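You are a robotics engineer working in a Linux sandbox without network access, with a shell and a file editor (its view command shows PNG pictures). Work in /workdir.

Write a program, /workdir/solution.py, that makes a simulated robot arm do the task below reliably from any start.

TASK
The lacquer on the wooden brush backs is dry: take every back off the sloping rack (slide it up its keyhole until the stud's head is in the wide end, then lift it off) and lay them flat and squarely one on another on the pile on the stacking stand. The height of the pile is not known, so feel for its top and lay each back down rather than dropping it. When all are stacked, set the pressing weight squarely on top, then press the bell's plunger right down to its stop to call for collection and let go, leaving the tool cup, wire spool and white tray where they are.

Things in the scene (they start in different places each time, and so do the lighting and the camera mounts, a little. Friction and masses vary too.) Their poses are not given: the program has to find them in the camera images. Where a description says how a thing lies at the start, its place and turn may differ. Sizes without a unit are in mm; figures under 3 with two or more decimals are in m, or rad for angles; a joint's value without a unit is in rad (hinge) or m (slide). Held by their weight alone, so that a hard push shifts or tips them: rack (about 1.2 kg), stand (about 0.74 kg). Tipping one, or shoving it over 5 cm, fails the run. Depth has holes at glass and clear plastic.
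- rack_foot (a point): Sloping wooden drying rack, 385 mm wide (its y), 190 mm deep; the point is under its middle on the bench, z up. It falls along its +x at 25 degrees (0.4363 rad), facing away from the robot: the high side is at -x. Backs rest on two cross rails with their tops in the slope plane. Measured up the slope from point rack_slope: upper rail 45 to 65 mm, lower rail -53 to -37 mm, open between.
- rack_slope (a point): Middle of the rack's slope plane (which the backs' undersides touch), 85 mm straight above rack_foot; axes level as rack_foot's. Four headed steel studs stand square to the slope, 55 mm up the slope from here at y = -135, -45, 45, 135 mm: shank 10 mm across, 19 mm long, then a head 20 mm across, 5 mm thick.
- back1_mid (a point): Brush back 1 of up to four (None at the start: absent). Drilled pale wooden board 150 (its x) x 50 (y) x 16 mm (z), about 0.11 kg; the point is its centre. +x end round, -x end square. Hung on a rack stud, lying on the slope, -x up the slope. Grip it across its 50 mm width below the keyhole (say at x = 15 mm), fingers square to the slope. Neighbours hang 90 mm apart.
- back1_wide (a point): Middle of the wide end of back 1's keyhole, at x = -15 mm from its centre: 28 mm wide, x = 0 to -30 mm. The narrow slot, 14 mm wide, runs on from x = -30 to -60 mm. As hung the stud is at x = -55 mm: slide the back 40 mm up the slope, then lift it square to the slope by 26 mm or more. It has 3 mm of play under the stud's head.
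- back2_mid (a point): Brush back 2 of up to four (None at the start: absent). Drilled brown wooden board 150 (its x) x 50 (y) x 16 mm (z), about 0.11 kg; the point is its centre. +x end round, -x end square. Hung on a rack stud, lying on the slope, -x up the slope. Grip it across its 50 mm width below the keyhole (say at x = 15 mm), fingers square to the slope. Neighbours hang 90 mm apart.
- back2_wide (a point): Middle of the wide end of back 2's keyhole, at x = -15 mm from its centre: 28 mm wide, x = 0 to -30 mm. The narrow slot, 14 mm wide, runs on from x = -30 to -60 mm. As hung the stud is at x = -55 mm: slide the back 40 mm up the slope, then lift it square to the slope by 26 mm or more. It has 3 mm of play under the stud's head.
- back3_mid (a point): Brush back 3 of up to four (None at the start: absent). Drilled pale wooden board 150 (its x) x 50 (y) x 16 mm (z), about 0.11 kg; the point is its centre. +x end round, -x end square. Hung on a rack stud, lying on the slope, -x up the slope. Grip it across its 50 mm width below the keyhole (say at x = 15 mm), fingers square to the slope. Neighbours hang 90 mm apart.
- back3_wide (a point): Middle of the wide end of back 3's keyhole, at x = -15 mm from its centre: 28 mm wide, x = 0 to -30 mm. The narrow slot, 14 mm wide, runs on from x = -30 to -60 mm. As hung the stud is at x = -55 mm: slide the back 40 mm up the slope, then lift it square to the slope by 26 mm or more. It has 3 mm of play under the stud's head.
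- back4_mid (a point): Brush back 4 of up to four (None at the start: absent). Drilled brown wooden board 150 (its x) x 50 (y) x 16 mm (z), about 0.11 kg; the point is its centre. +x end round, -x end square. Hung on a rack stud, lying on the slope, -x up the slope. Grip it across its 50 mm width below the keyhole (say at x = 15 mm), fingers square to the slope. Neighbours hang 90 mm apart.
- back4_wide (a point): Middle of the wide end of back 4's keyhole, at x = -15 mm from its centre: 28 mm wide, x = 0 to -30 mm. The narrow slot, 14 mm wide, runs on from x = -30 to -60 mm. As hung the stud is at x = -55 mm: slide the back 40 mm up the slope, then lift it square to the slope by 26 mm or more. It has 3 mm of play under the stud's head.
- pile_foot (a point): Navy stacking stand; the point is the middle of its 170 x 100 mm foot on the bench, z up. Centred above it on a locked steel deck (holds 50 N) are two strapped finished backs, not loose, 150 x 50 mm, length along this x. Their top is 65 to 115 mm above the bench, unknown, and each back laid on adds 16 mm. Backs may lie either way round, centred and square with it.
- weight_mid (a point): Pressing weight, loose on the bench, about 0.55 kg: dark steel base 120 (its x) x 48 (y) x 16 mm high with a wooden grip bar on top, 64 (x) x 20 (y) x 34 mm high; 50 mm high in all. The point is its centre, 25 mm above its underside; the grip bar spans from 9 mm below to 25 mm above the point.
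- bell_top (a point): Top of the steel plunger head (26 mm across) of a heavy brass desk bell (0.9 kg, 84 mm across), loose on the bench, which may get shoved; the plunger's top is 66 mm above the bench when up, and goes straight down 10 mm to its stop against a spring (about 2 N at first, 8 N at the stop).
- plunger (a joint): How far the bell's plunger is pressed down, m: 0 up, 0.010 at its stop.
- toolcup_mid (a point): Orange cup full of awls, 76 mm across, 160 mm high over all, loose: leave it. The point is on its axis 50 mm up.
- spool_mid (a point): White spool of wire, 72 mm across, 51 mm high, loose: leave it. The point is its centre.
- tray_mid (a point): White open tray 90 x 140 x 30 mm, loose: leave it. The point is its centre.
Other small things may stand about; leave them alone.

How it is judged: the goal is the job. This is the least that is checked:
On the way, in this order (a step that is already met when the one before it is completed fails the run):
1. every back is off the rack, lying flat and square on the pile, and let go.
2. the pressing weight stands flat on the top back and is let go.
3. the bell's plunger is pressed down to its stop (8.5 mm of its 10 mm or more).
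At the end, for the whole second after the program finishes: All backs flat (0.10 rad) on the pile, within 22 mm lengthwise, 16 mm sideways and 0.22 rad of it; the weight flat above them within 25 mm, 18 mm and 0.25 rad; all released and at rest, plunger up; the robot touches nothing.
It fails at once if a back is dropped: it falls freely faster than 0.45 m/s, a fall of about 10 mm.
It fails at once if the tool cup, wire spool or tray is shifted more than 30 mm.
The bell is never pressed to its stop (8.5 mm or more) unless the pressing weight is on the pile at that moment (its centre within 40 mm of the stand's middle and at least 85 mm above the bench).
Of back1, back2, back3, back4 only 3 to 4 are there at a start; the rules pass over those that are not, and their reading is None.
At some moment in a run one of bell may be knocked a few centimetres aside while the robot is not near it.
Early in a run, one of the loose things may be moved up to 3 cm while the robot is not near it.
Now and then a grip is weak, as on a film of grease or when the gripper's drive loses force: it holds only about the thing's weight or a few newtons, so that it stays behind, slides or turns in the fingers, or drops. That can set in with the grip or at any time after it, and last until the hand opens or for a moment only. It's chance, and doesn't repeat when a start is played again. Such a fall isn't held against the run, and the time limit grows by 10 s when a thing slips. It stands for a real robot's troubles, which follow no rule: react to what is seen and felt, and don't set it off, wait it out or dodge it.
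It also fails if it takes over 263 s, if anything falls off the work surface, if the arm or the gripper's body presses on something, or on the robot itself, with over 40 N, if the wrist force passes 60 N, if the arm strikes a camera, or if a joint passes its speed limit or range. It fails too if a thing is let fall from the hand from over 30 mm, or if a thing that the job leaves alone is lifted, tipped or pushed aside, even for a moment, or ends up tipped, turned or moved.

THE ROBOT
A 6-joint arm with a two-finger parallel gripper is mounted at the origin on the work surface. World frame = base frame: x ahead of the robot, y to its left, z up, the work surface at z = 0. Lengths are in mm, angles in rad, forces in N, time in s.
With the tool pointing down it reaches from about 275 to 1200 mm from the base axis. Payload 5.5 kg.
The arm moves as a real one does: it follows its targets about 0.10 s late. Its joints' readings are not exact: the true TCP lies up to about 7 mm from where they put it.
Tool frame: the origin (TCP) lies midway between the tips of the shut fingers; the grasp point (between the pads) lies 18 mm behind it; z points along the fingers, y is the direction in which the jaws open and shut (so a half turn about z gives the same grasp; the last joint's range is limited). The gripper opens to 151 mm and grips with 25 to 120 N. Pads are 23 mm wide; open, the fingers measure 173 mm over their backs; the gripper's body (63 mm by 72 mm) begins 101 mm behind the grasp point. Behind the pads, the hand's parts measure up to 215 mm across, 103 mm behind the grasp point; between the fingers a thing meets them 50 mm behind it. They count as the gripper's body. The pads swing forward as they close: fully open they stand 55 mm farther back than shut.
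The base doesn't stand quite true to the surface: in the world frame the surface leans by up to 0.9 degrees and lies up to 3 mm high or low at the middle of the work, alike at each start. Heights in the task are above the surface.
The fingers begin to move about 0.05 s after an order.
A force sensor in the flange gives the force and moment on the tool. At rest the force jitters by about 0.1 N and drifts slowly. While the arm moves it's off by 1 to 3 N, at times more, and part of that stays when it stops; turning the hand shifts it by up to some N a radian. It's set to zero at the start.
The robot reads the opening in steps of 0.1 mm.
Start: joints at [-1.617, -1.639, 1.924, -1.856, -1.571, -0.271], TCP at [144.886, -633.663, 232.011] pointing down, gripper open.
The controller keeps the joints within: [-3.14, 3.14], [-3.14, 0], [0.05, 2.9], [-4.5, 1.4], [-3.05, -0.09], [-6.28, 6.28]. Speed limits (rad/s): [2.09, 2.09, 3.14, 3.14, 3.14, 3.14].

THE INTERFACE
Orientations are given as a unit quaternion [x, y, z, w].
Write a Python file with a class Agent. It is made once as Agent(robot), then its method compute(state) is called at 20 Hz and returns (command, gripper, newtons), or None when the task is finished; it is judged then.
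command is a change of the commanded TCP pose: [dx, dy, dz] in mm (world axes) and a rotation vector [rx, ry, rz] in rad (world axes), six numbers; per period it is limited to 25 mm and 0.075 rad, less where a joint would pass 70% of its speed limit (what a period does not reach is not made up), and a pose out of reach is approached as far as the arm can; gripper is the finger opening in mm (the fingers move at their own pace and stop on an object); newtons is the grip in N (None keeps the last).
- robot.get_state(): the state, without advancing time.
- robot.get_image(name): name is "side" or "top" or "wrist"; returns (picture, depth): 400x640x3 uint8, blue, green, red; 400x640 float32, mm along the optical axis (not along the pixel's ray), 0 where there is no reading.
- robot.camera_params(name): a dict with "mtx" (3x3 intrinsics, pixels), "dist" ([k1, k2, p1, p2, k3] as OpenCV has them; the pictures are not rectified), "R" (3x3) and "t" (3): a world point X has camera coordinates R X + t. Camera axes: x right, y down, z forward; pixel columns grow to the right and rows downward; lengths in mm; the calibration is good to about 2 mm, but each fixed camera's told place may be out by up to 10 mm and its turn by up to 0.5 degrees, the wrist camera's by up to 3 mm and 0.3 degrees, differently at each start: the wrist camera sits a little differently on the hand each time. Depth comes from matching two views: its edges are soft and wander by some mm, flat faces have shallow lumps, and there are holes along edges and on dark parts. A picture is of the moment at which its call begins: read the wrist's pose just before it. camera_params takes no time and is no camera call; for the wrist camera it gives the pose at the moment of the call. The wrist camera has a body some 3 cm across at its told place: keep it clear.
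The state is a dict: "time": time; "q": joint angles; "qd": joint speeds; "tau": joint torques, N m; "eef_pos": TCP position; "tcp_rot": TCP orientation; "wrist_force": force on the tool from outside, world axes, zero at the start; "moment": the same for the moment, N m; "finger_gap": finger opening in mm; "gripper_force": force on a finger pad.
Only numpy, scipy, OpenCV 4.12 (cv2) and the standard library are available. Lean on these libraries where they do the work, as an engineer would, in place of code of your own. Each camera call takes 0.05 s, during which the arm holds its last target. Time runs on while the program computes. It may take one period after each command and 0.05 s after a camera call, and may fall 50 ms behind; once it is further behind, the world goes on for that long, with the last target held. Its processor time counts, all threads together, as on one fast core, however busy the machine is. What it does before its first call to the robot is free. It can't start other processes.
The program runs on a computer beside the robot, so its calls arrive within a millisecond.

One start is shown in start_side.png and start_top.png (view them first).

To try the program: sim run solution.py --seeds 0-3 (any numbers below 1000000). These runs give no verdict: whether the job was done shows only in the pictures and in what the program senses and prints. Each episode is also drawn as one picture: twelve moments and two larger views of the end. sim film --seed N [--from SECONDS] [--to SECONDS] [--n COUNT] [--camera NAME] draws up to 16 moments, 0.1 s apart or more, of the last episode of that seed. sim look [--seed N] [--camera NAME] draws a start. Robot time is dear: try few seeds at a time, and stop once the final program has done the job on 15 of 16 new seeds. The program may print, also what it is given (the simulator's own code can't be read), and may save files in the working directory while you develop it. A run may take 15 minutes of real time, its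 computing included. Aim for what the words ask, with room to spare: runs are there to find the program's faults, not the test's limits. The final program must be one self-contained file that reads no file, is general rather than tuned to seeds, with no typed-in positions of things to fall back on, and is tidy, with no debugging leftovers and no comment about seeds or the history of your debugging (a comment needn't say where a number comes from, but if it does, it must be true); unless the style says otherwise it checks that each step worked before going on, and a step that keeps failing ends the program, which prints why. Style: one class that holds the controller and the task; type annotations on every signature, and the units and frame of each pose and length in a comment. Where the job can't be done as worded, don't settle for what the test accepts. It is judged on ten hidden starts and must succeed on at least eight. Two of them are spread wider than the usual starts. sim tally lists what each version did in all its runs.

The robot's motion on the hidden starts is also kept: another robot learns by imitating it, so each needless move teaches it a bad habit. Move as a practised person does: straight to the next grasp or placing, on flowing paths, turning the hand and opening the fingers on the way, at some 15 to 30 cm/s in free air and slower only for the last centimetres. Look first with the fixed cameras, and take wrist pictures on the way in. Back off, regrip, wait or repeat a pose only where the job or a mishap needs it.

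View /workdir/start_side.png

View /workdir/start_top.png

```bash
cd /workdir; ls -la; sim --help; sim run --help; sim look --help; sim film --help; nproc; python3 -V
```

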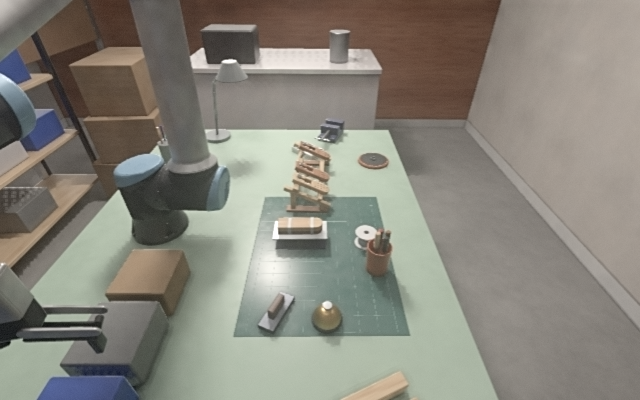

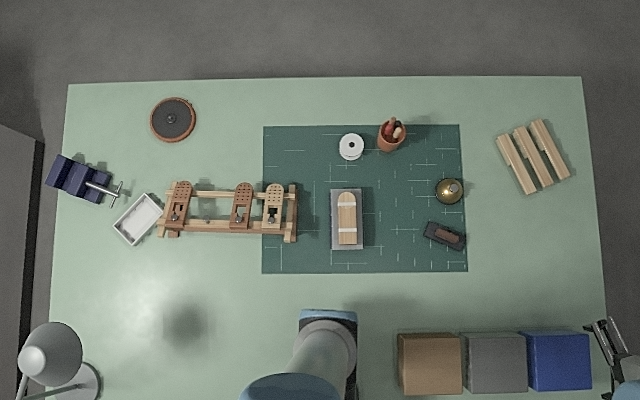

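```text
total 676
drwxr-xr-x  3 agent agent   4096 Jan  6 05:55 .
drwxr-xr-x 23 root  root    4096 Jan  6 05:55 ..
drwxr-xr-x  2 agent agent   4096 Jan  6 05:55 pics
-rw-r--r--  1 agent agent 316408 Jan  1  1970 start_side.png
-rw-r--r--  1 agent agent 359232 Jan  1  1970 start_top.png
usage: sim [-h] {run,look,film,tally} ...

positional arguments:
  {run,look,film,tally}

options:
  -h, --help            show this help message and exit
usage: sim run [-h] [--seeds SEEDS] [--film] program

positional arguments:
  program

options:
  -h, --help     show this help message and exit
  --seeds SEEDS
  --film
usage: sim look [-h] [--seed SEED] [--camera CAMERA]

options:
  -h, --help       show this help message and exit
  --seed SEED
  --camera CAMERA
usage: sim film [-h] [--seed SEED] [--from START] [--to STOP] [--n N]
                [--camera CAMERA]

options:
  -h, --help       show this help message and exit
  --seed SEED
  --from START
  --to STOP
  --n N
  --camera CAMERA
4
Python 3.13.15
```

```bash
cd /workdir; mkdir -p data; cat > grab.py <<'E'
import numpy as np, pickle, time, os
class Agent:
    def __init__(s, robot):
        s.r=robot
    def compute(s, st):
        d={'state':st}
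        for n in ('top','side','wrist'):
            p=s.r.camera_params(n); im,de=s.r.get_image(n); d[n]=(im,de,p)
        d['top2']=s.r.get_image('top')
        k=len([f for f in os.listdir('/workdir/data') if f.startswith('s')])
        pickle.dump(d,open('/workdir/data/s%d_%d.pkl'%(k,abs(int(d['top'][2]['t'][0]*1000))),'wb'))
        print(k,abs(int(d['top'][2]['t'][0]*1000)))
        if k==0:
            print(st)
            for n in ('top','side','wrist'): print(n,d[n][2])
        return None
E
sim run grab.py --seeds 0; ls data pics; python3 -c "import cv2,scipy,matplotlib;print(cv2.__version__,scipy.__version__)"
```

```text
seed 0: ran (1.5 s)
  peaks (forces smoothed over 0.04 s; joint_speed as a share of its limit): {'wrist_N': 0.04, 'joint_speed': 0.0}
  printed:
    0 1012
    {'time': 0.0, 'q': array([-1.61700313, -1.63870152,  1.92420589, -1.85629883, -1.57079893,
           -0.27100797]), 'qd': array([ 0.00117486, -0.00063586, -0.00257614, -0.00068427, -0.00169105,
           -0.0001037 ]), 'tau': array([ 2.32646997e-02, -4.02950160e+01, -4.71638531e+01, -4.52200963e+00,
            2.25730774e-02,  4.04092633e-03]), 'eef_pos': array([ 144.88462433, -633.65972699,  232.00775037]), 'tcp_rot': array([ 7.81956691e-01, -6.23332763e-01, -1.60180331e-06,  1.02421185e-08]), 'wrist_force': array([0., 0., 0.]), 'moment': array([-4.53478238e-05, -6.38058368e-04,  3.85968142e-04]), 'gripper_force': 0.0, 'finger_gap': 150.763}
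    top {'mtx': array([[419.39854941,   0.        , 320.22257701],
           [  0.        , 419.39854941, 200.44596923],
           [  0.        ,   0.        ,   1.        ]]), 'dist': array([-0.06405371,  0.        ,  0.        ,  0.        ,  0.        ]), 'R': array([[-0.01015592, -0.99994032, -0.00402776],
           [-0.98662707,  0.01067584, -0.16264397],
           [ 0.16267726,  0.0023221 , -0.9866766 ]]), 't': array([1.01220770e+00, 5.90111219e+02, 1.17863445e+03])}
    side {'mtx': array([[322.99749411,   0.        , 324.07161057],
           [  0.        , 322.99749411, 200.47492148],
           [  0.        ,   0.        ,   1.        ]]), 'dist': array([-0.00135423,  0.        ,  0.        ,  0.        ,  0.        ]), 'R': array([[ 9.99833767e-01,  1.82297505e-02,  3.39432462e-04],
           [ 1.10487547e-02, -5.90963887e-01, -8.06622346e-01],
           [-1.45039318e-02,  8.06492009e-01, -5.91067065e-01]]), 't': array([-581.23902551,   62.0789566 , 1199.63623526])}
    wrist {'mtx': array([[288.75772704,   0.        , 316.69979983],
           [  0.        , 288.75772704, 196.96167812],
           [  0.        ,   0.        ,   1.        ]]), 'dist': array([0.00640167, 0.        , 0.        , 0.        , 0.        ]), 'R': array([[-9.74923882e-01, -2.22537993e-01,  5.16260355e-04],
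           [-2.07223407e-01,  9.08672564e-01,  3.62453625e-01],
           [-8.11288140e-02,  3.53257714e-01, -9.32001665e-01]]), 't': array([-19.60692322, 532.58912769, 696.72864174])}
1 run
data:
s0_1012.pkl

pics:
Traceback (most recent call last):
  File "<string>", line 1, in <module>
    import cv2,scipy,matplotlib;print(cv2.__version__,scipy.__version__)
    ^^^^^^^^^^^^^^^^^^^^^^^^^^^
ModuleNotFoundError: No module named 'matplotlib'
```

```bash
cd /workdir; for i in 1 2 3 4 5 6 7 8 9 10 11; do sim run grab.py --seeds $i | grep -A1 printed | tail -1; done; ls data
cat > v.py <<'E'
import pickle,glob,cv2,numpy as np
def load(k): return pickle.load(open(glob.glob('data/s%d_*.pkl'%k)[0],'rb'))
def cloud(de,p):
    h,w=de.shape
    uv=np.stack(np.meshgrid(np.arange(w),np.arange(h)),-1).reshape(-1,1,2).astype(np.float32)
    n=cv2.undistortPoints(uv,p['mtx'],p['dist']).reshape(h,w,2)
    X=np.dstack([n*de[...,None],de])
    return (X-p['t'])@p['R']
if __name__=='__main__':
    ims=[load(k)['top'][0] for k in range(12)]
    cv2.imwrite('pics/tops.png',np.vstack([np.hstack(ims[i*3:i*3+3]) for i in range(4)]))
    ims=[load(k)['side'][0] for k in range(12)]
    cv2.imwrite('pics/sides.png',np.vstack([np.hstack(ims[i*3:i*3+3]) for i in range(4)]))
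E
python3 v.py
```

View /workdir/pics/tops.png

View /workdir/pics/sides.png

```text
    1 27064
    2 12200
    3 5620
    4 11253
    5 8198
    6 16330
    7 2030
    8 28552
    9 21138
    10 20324
    11 21351
s0_1012.pkl
s10_20324.pkl
s11_21351.pkl
s1_27064.pkl
s2_12200.pkl
s3_5620.pkl
s4_11253.pkl
s5_8198.pkl
s6_16330.pkl
s7_2030.pkl
s8_28552.pkl
s9_21138.pkl
```

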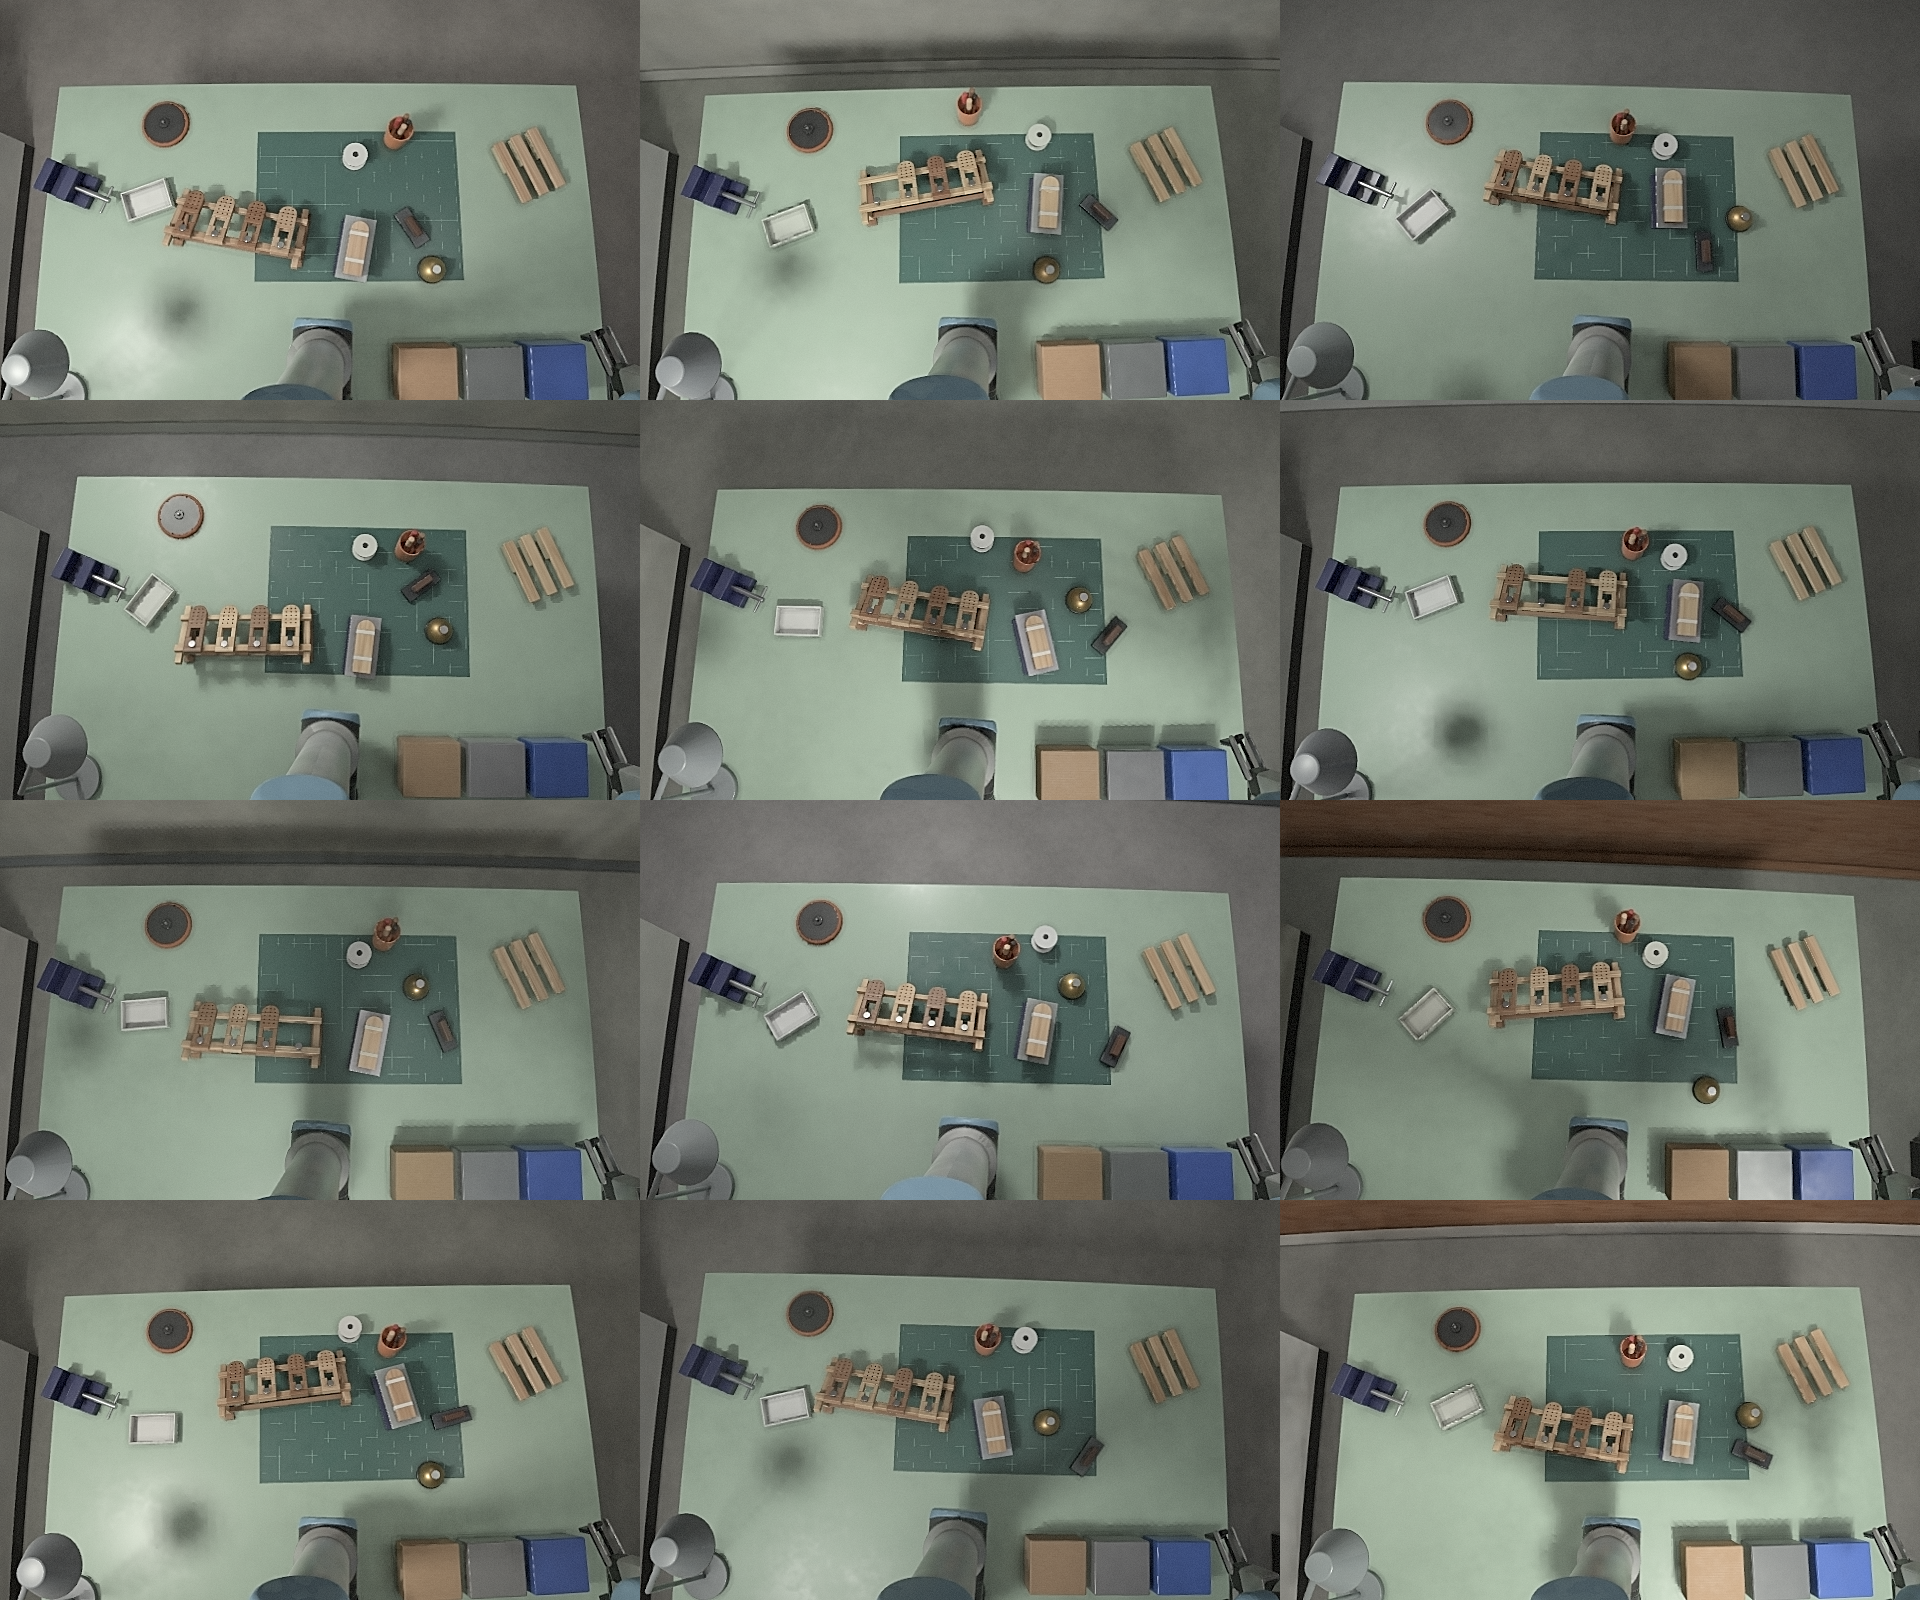

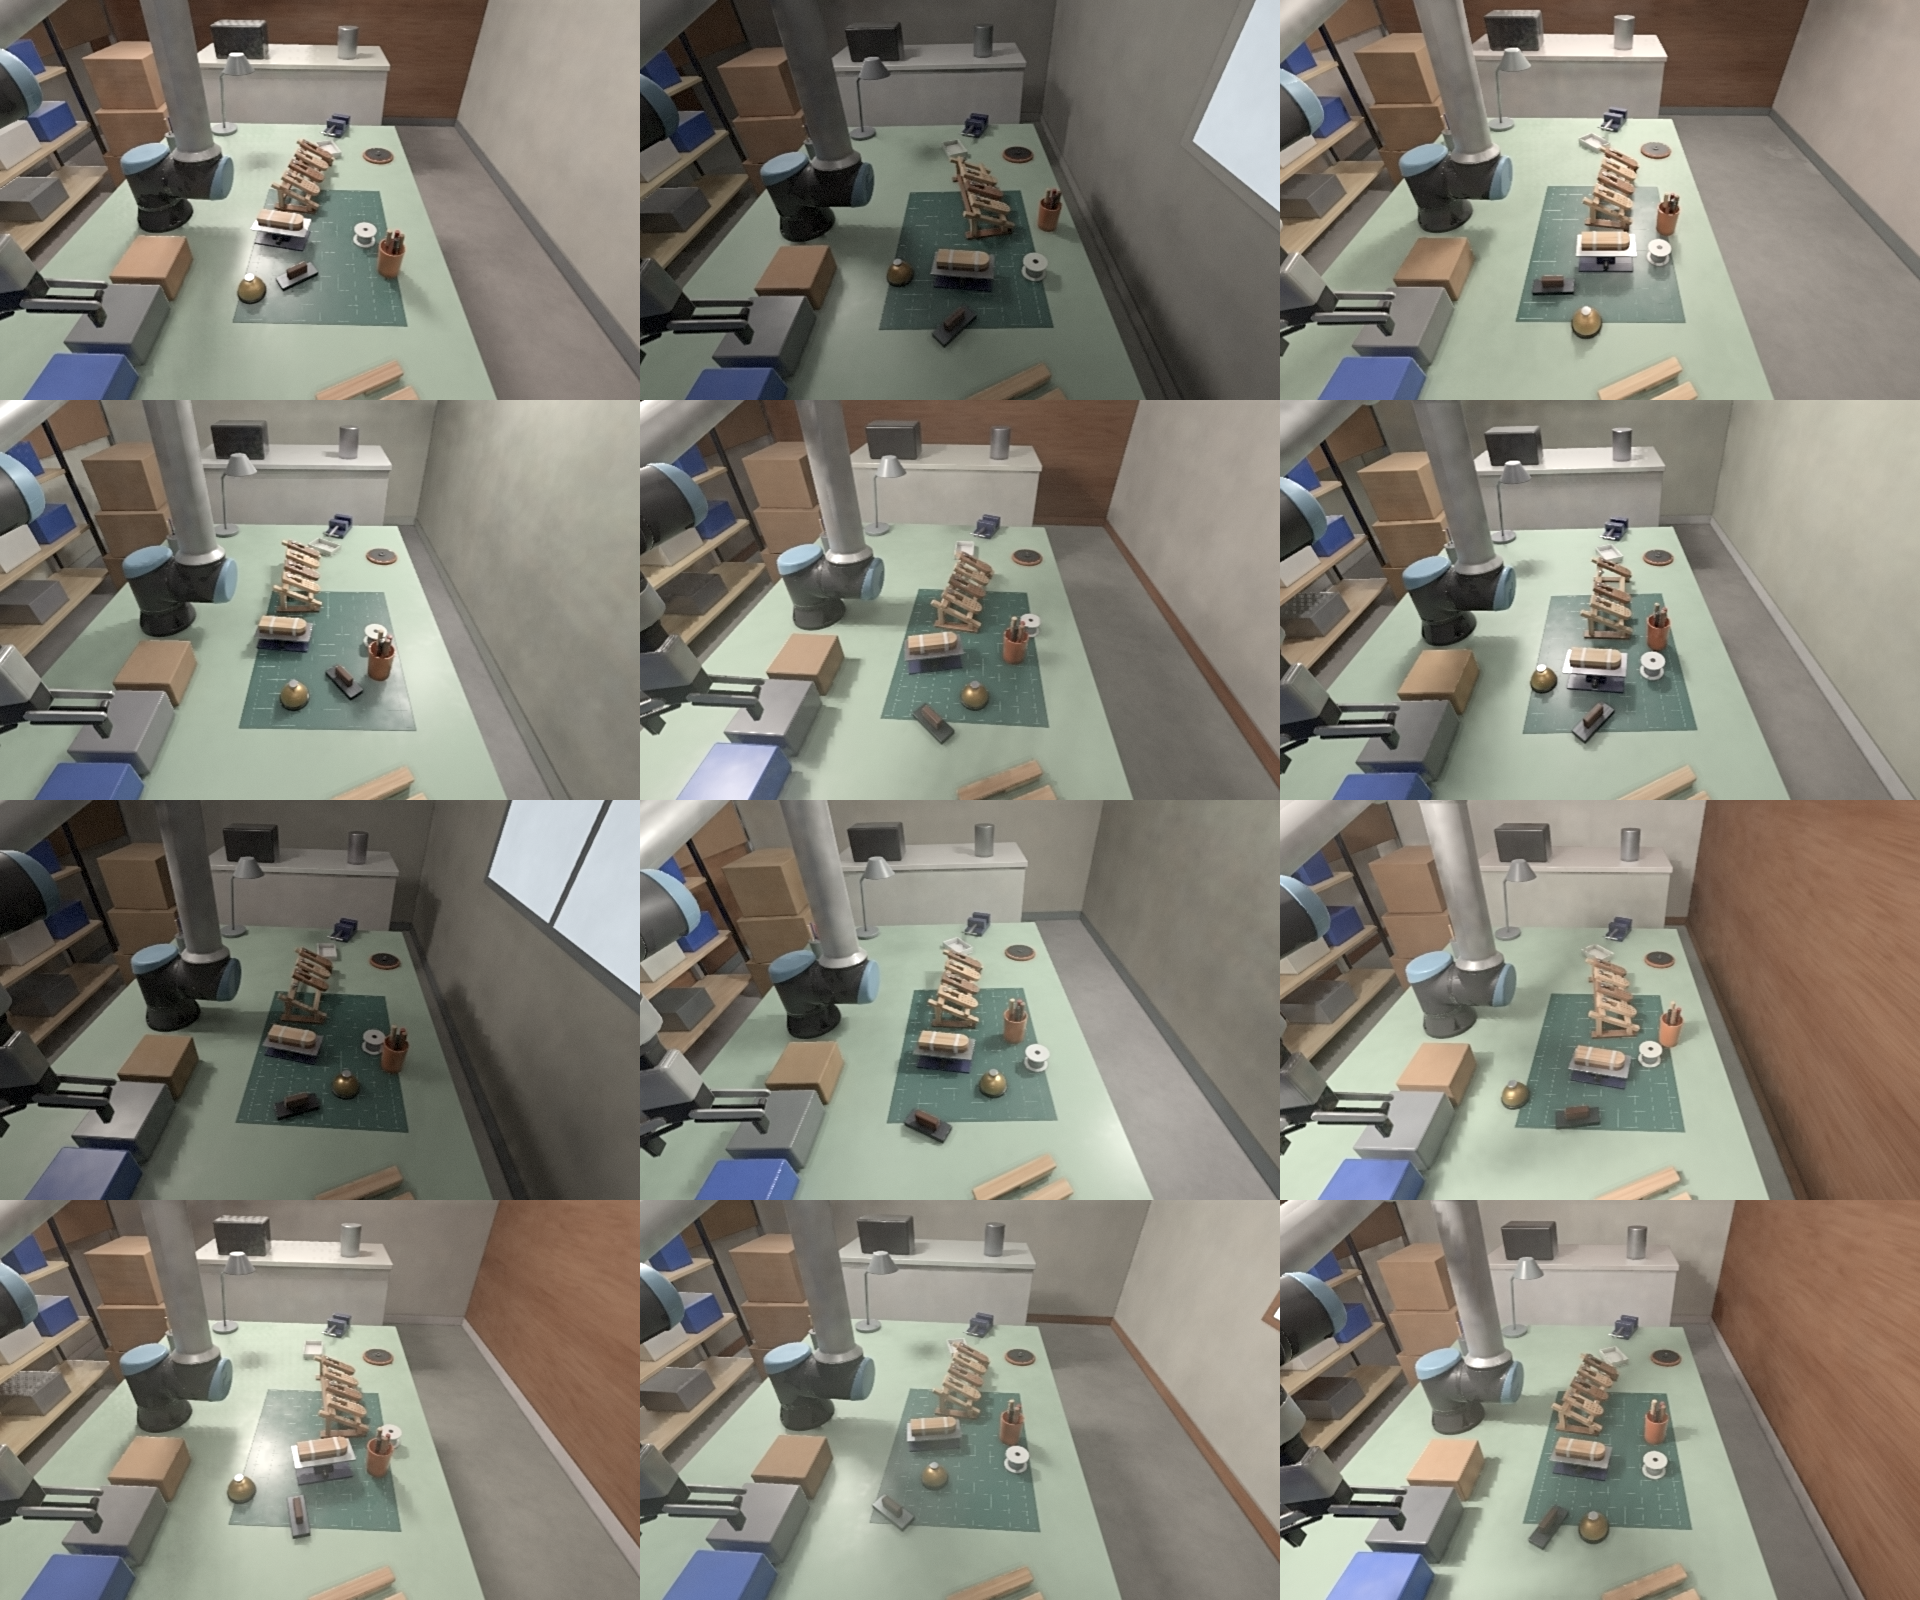

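```bash
cd /workdir; cat > v2.py <<'E'
from v import *
rows=[]
for k in (0,1,7):
    d=load(k); im,de,p=d['top']; P=cloud(de,p)
    z=P[...,2]; c=cv2.applyColorMap(np.clip((z+10)*1.5,0,255).astype(np.uint8),cv2.COLORMAP_TURBO); c[de==0]=0
    s=np.s_[100:300,150:500]
    rows.append(cv2.resize(np.hstack([im[s],c[s]]),None,fx=2.8,fy=2.8,interpolation=cv2.INTER_NEAREST))
    print('temporal',np.std((d['top2'][1]-de)[(de>0)&(d['top2'][1]>0)&(abs(z)<15)]))
cv2.imwrite('pics/a.png',np.vstack(rows))
from scipy.spatial.transform import Rotation as Ro
for k in range(12):
    d=load(k)
    for n in ('top','side'):
        im,de,p=d[n]; P=cloud(de,p); m=(de>0)&(abs(P[...,2])<20)&(P[...,0]>300)&(P[...,0]<900)&(abs(P[...,1])<600)
        Q=P[m]
        for i in range(3):
            A=np.c_[Q[:,0]-550,Q[:,1],np.ones(len(Q))]; c=np.linalg.lstsq(A,Q[:,2],rcond=None)[0]; r=Q[:,2]-A@c; Q=Q[abs(r)<2.5*r.std()]
        print(k,n,np.round(np.degrees(c[:2]),2),round(c[2],1),round(r.std(),2),np.round(-p['R'].T@p['t']),end=' | ')
    p=d['wrist'][2]; R=Ro.from_quat(d['state']['tcp_rot']).as_matrix()
    print(np.round(R.T@(-p['R'].T@p['t']-d['state']['eef_pos']),1))
print(R.T@p['R'].T, R)
cv2.imwrite('pics/b.png',d['wrist'][0])
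E
python3 v2.py
```

View /workdir/pics/a.png

View /workdir/pics/b.png

```text
temporal 3.8413243
temporal 3.9274747
temporal 4.0333657
0 top [-0.38  0.4 ] 6.0 2.85 [ 390.   -8. 1259.] | 0 side [-0.73  0.6 ] 5.0 1.98 [ 598. -920.  759.] | [  98.9   19.6 -224.3]
1 top [-0.37  0.73] 1.8 3.01 [ 368.    4. 1277.] | 1 side [-0.49  0.27] -0.7 2.02 [ 598. -906.  774.] | [  98.9   19.7 -224.3]
2 top [-0.    0.37] 8.3 2.91 [ 383.   19. 1287.] | 2 side [0.16 0.6 ] 1.9 2.04 [ 595. -900.  797.] | [  98.9   19.7 -224.3]
3 top [-0.36  0.01] 7.0 3.02 [ 396.    2. 1287.] | 3 side [-0.19 -0.08] -5.9 1.96 [ 577. -893.  762.] | [  98.9   19.7 -224.3]
4 top [-0.45  0.33] -7.8 3.15 [ 370.  -10. 1279.] | 4 side [-0.49  0.58] 1.5 2.07 [ 613. -935.  789.] | [  98.9   19.7 -224.3]
5 top [-0.27  0.35] -3.0 3.03 [ 380.   15. 1267.] | 5 side [-0.2   0.58] 6.7 2.01 [ 578. -910.  782.] | [  98.9   19.7 -224.3]
6 top [-0.18 -0.06] 2.2 2.98 [ 406.  -10. 1272.] | 6 side [0.06 0.3 ] 3.9 1.97 [ 596. -916.  776.] | [  98.9   19.6 -224.3]
7 top [0.08 0.26] 1.6 2.91 [ 364.   -7. 1262.] | 7 side [-0.31  0.39] 4.7 2.04 [ 579. -922.  782.] | [  98.9   19.7 -224.3]
8 top [-0.29  0.28] 8.7 2.88 [ 402.    9. 1276.] | 8 side [-0.44  0.09] 1.4 2.05 [ 612. -921.  801.] | [  98.9   19.7 -224.3]
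9 top [-0.17  0.23] 3.5 2.98 [ 383.    4. 1284.] | 9 side [-0.49  0.77] 1.7 2.02 [ 610. -903.  781.] | [  98.9   19.7 -224.3]
10 top [-0.35  0.72] -0.8 3.07 [ 407.  -10. 1288.] | 10 side [-0.48  0.69] 7.4 2.02 [ 615. -898.  801.] | [  98.9   19.7 -224.3]
11 top [-0.53  0.22] 2.6 3.03 [ 375.   -6. 1289.] | 11 side [-0.24  0.47] 9.4 1.96 [ 606. -923.  806.] | [  98.9   19.7 -224.3]
[[-3.79324167e-04 -9.31995809e-01 -3.62468850e-01]
 [ 9.99999797e-01 -5.39199055e-04  3.39911056e-04]
 [-5.12238541e-04 -3.62468647e-01  9.31995825e-01]] [[ 2.22907827e-01 -9.74839526e-01 -3.34180679e-07]
 [-9.74839525e-01 -2.22907827e-01 -1.66084577e-05]
 [ 1.61160895e-05  4.02792775e-06 -1.00000000e+00]]
```

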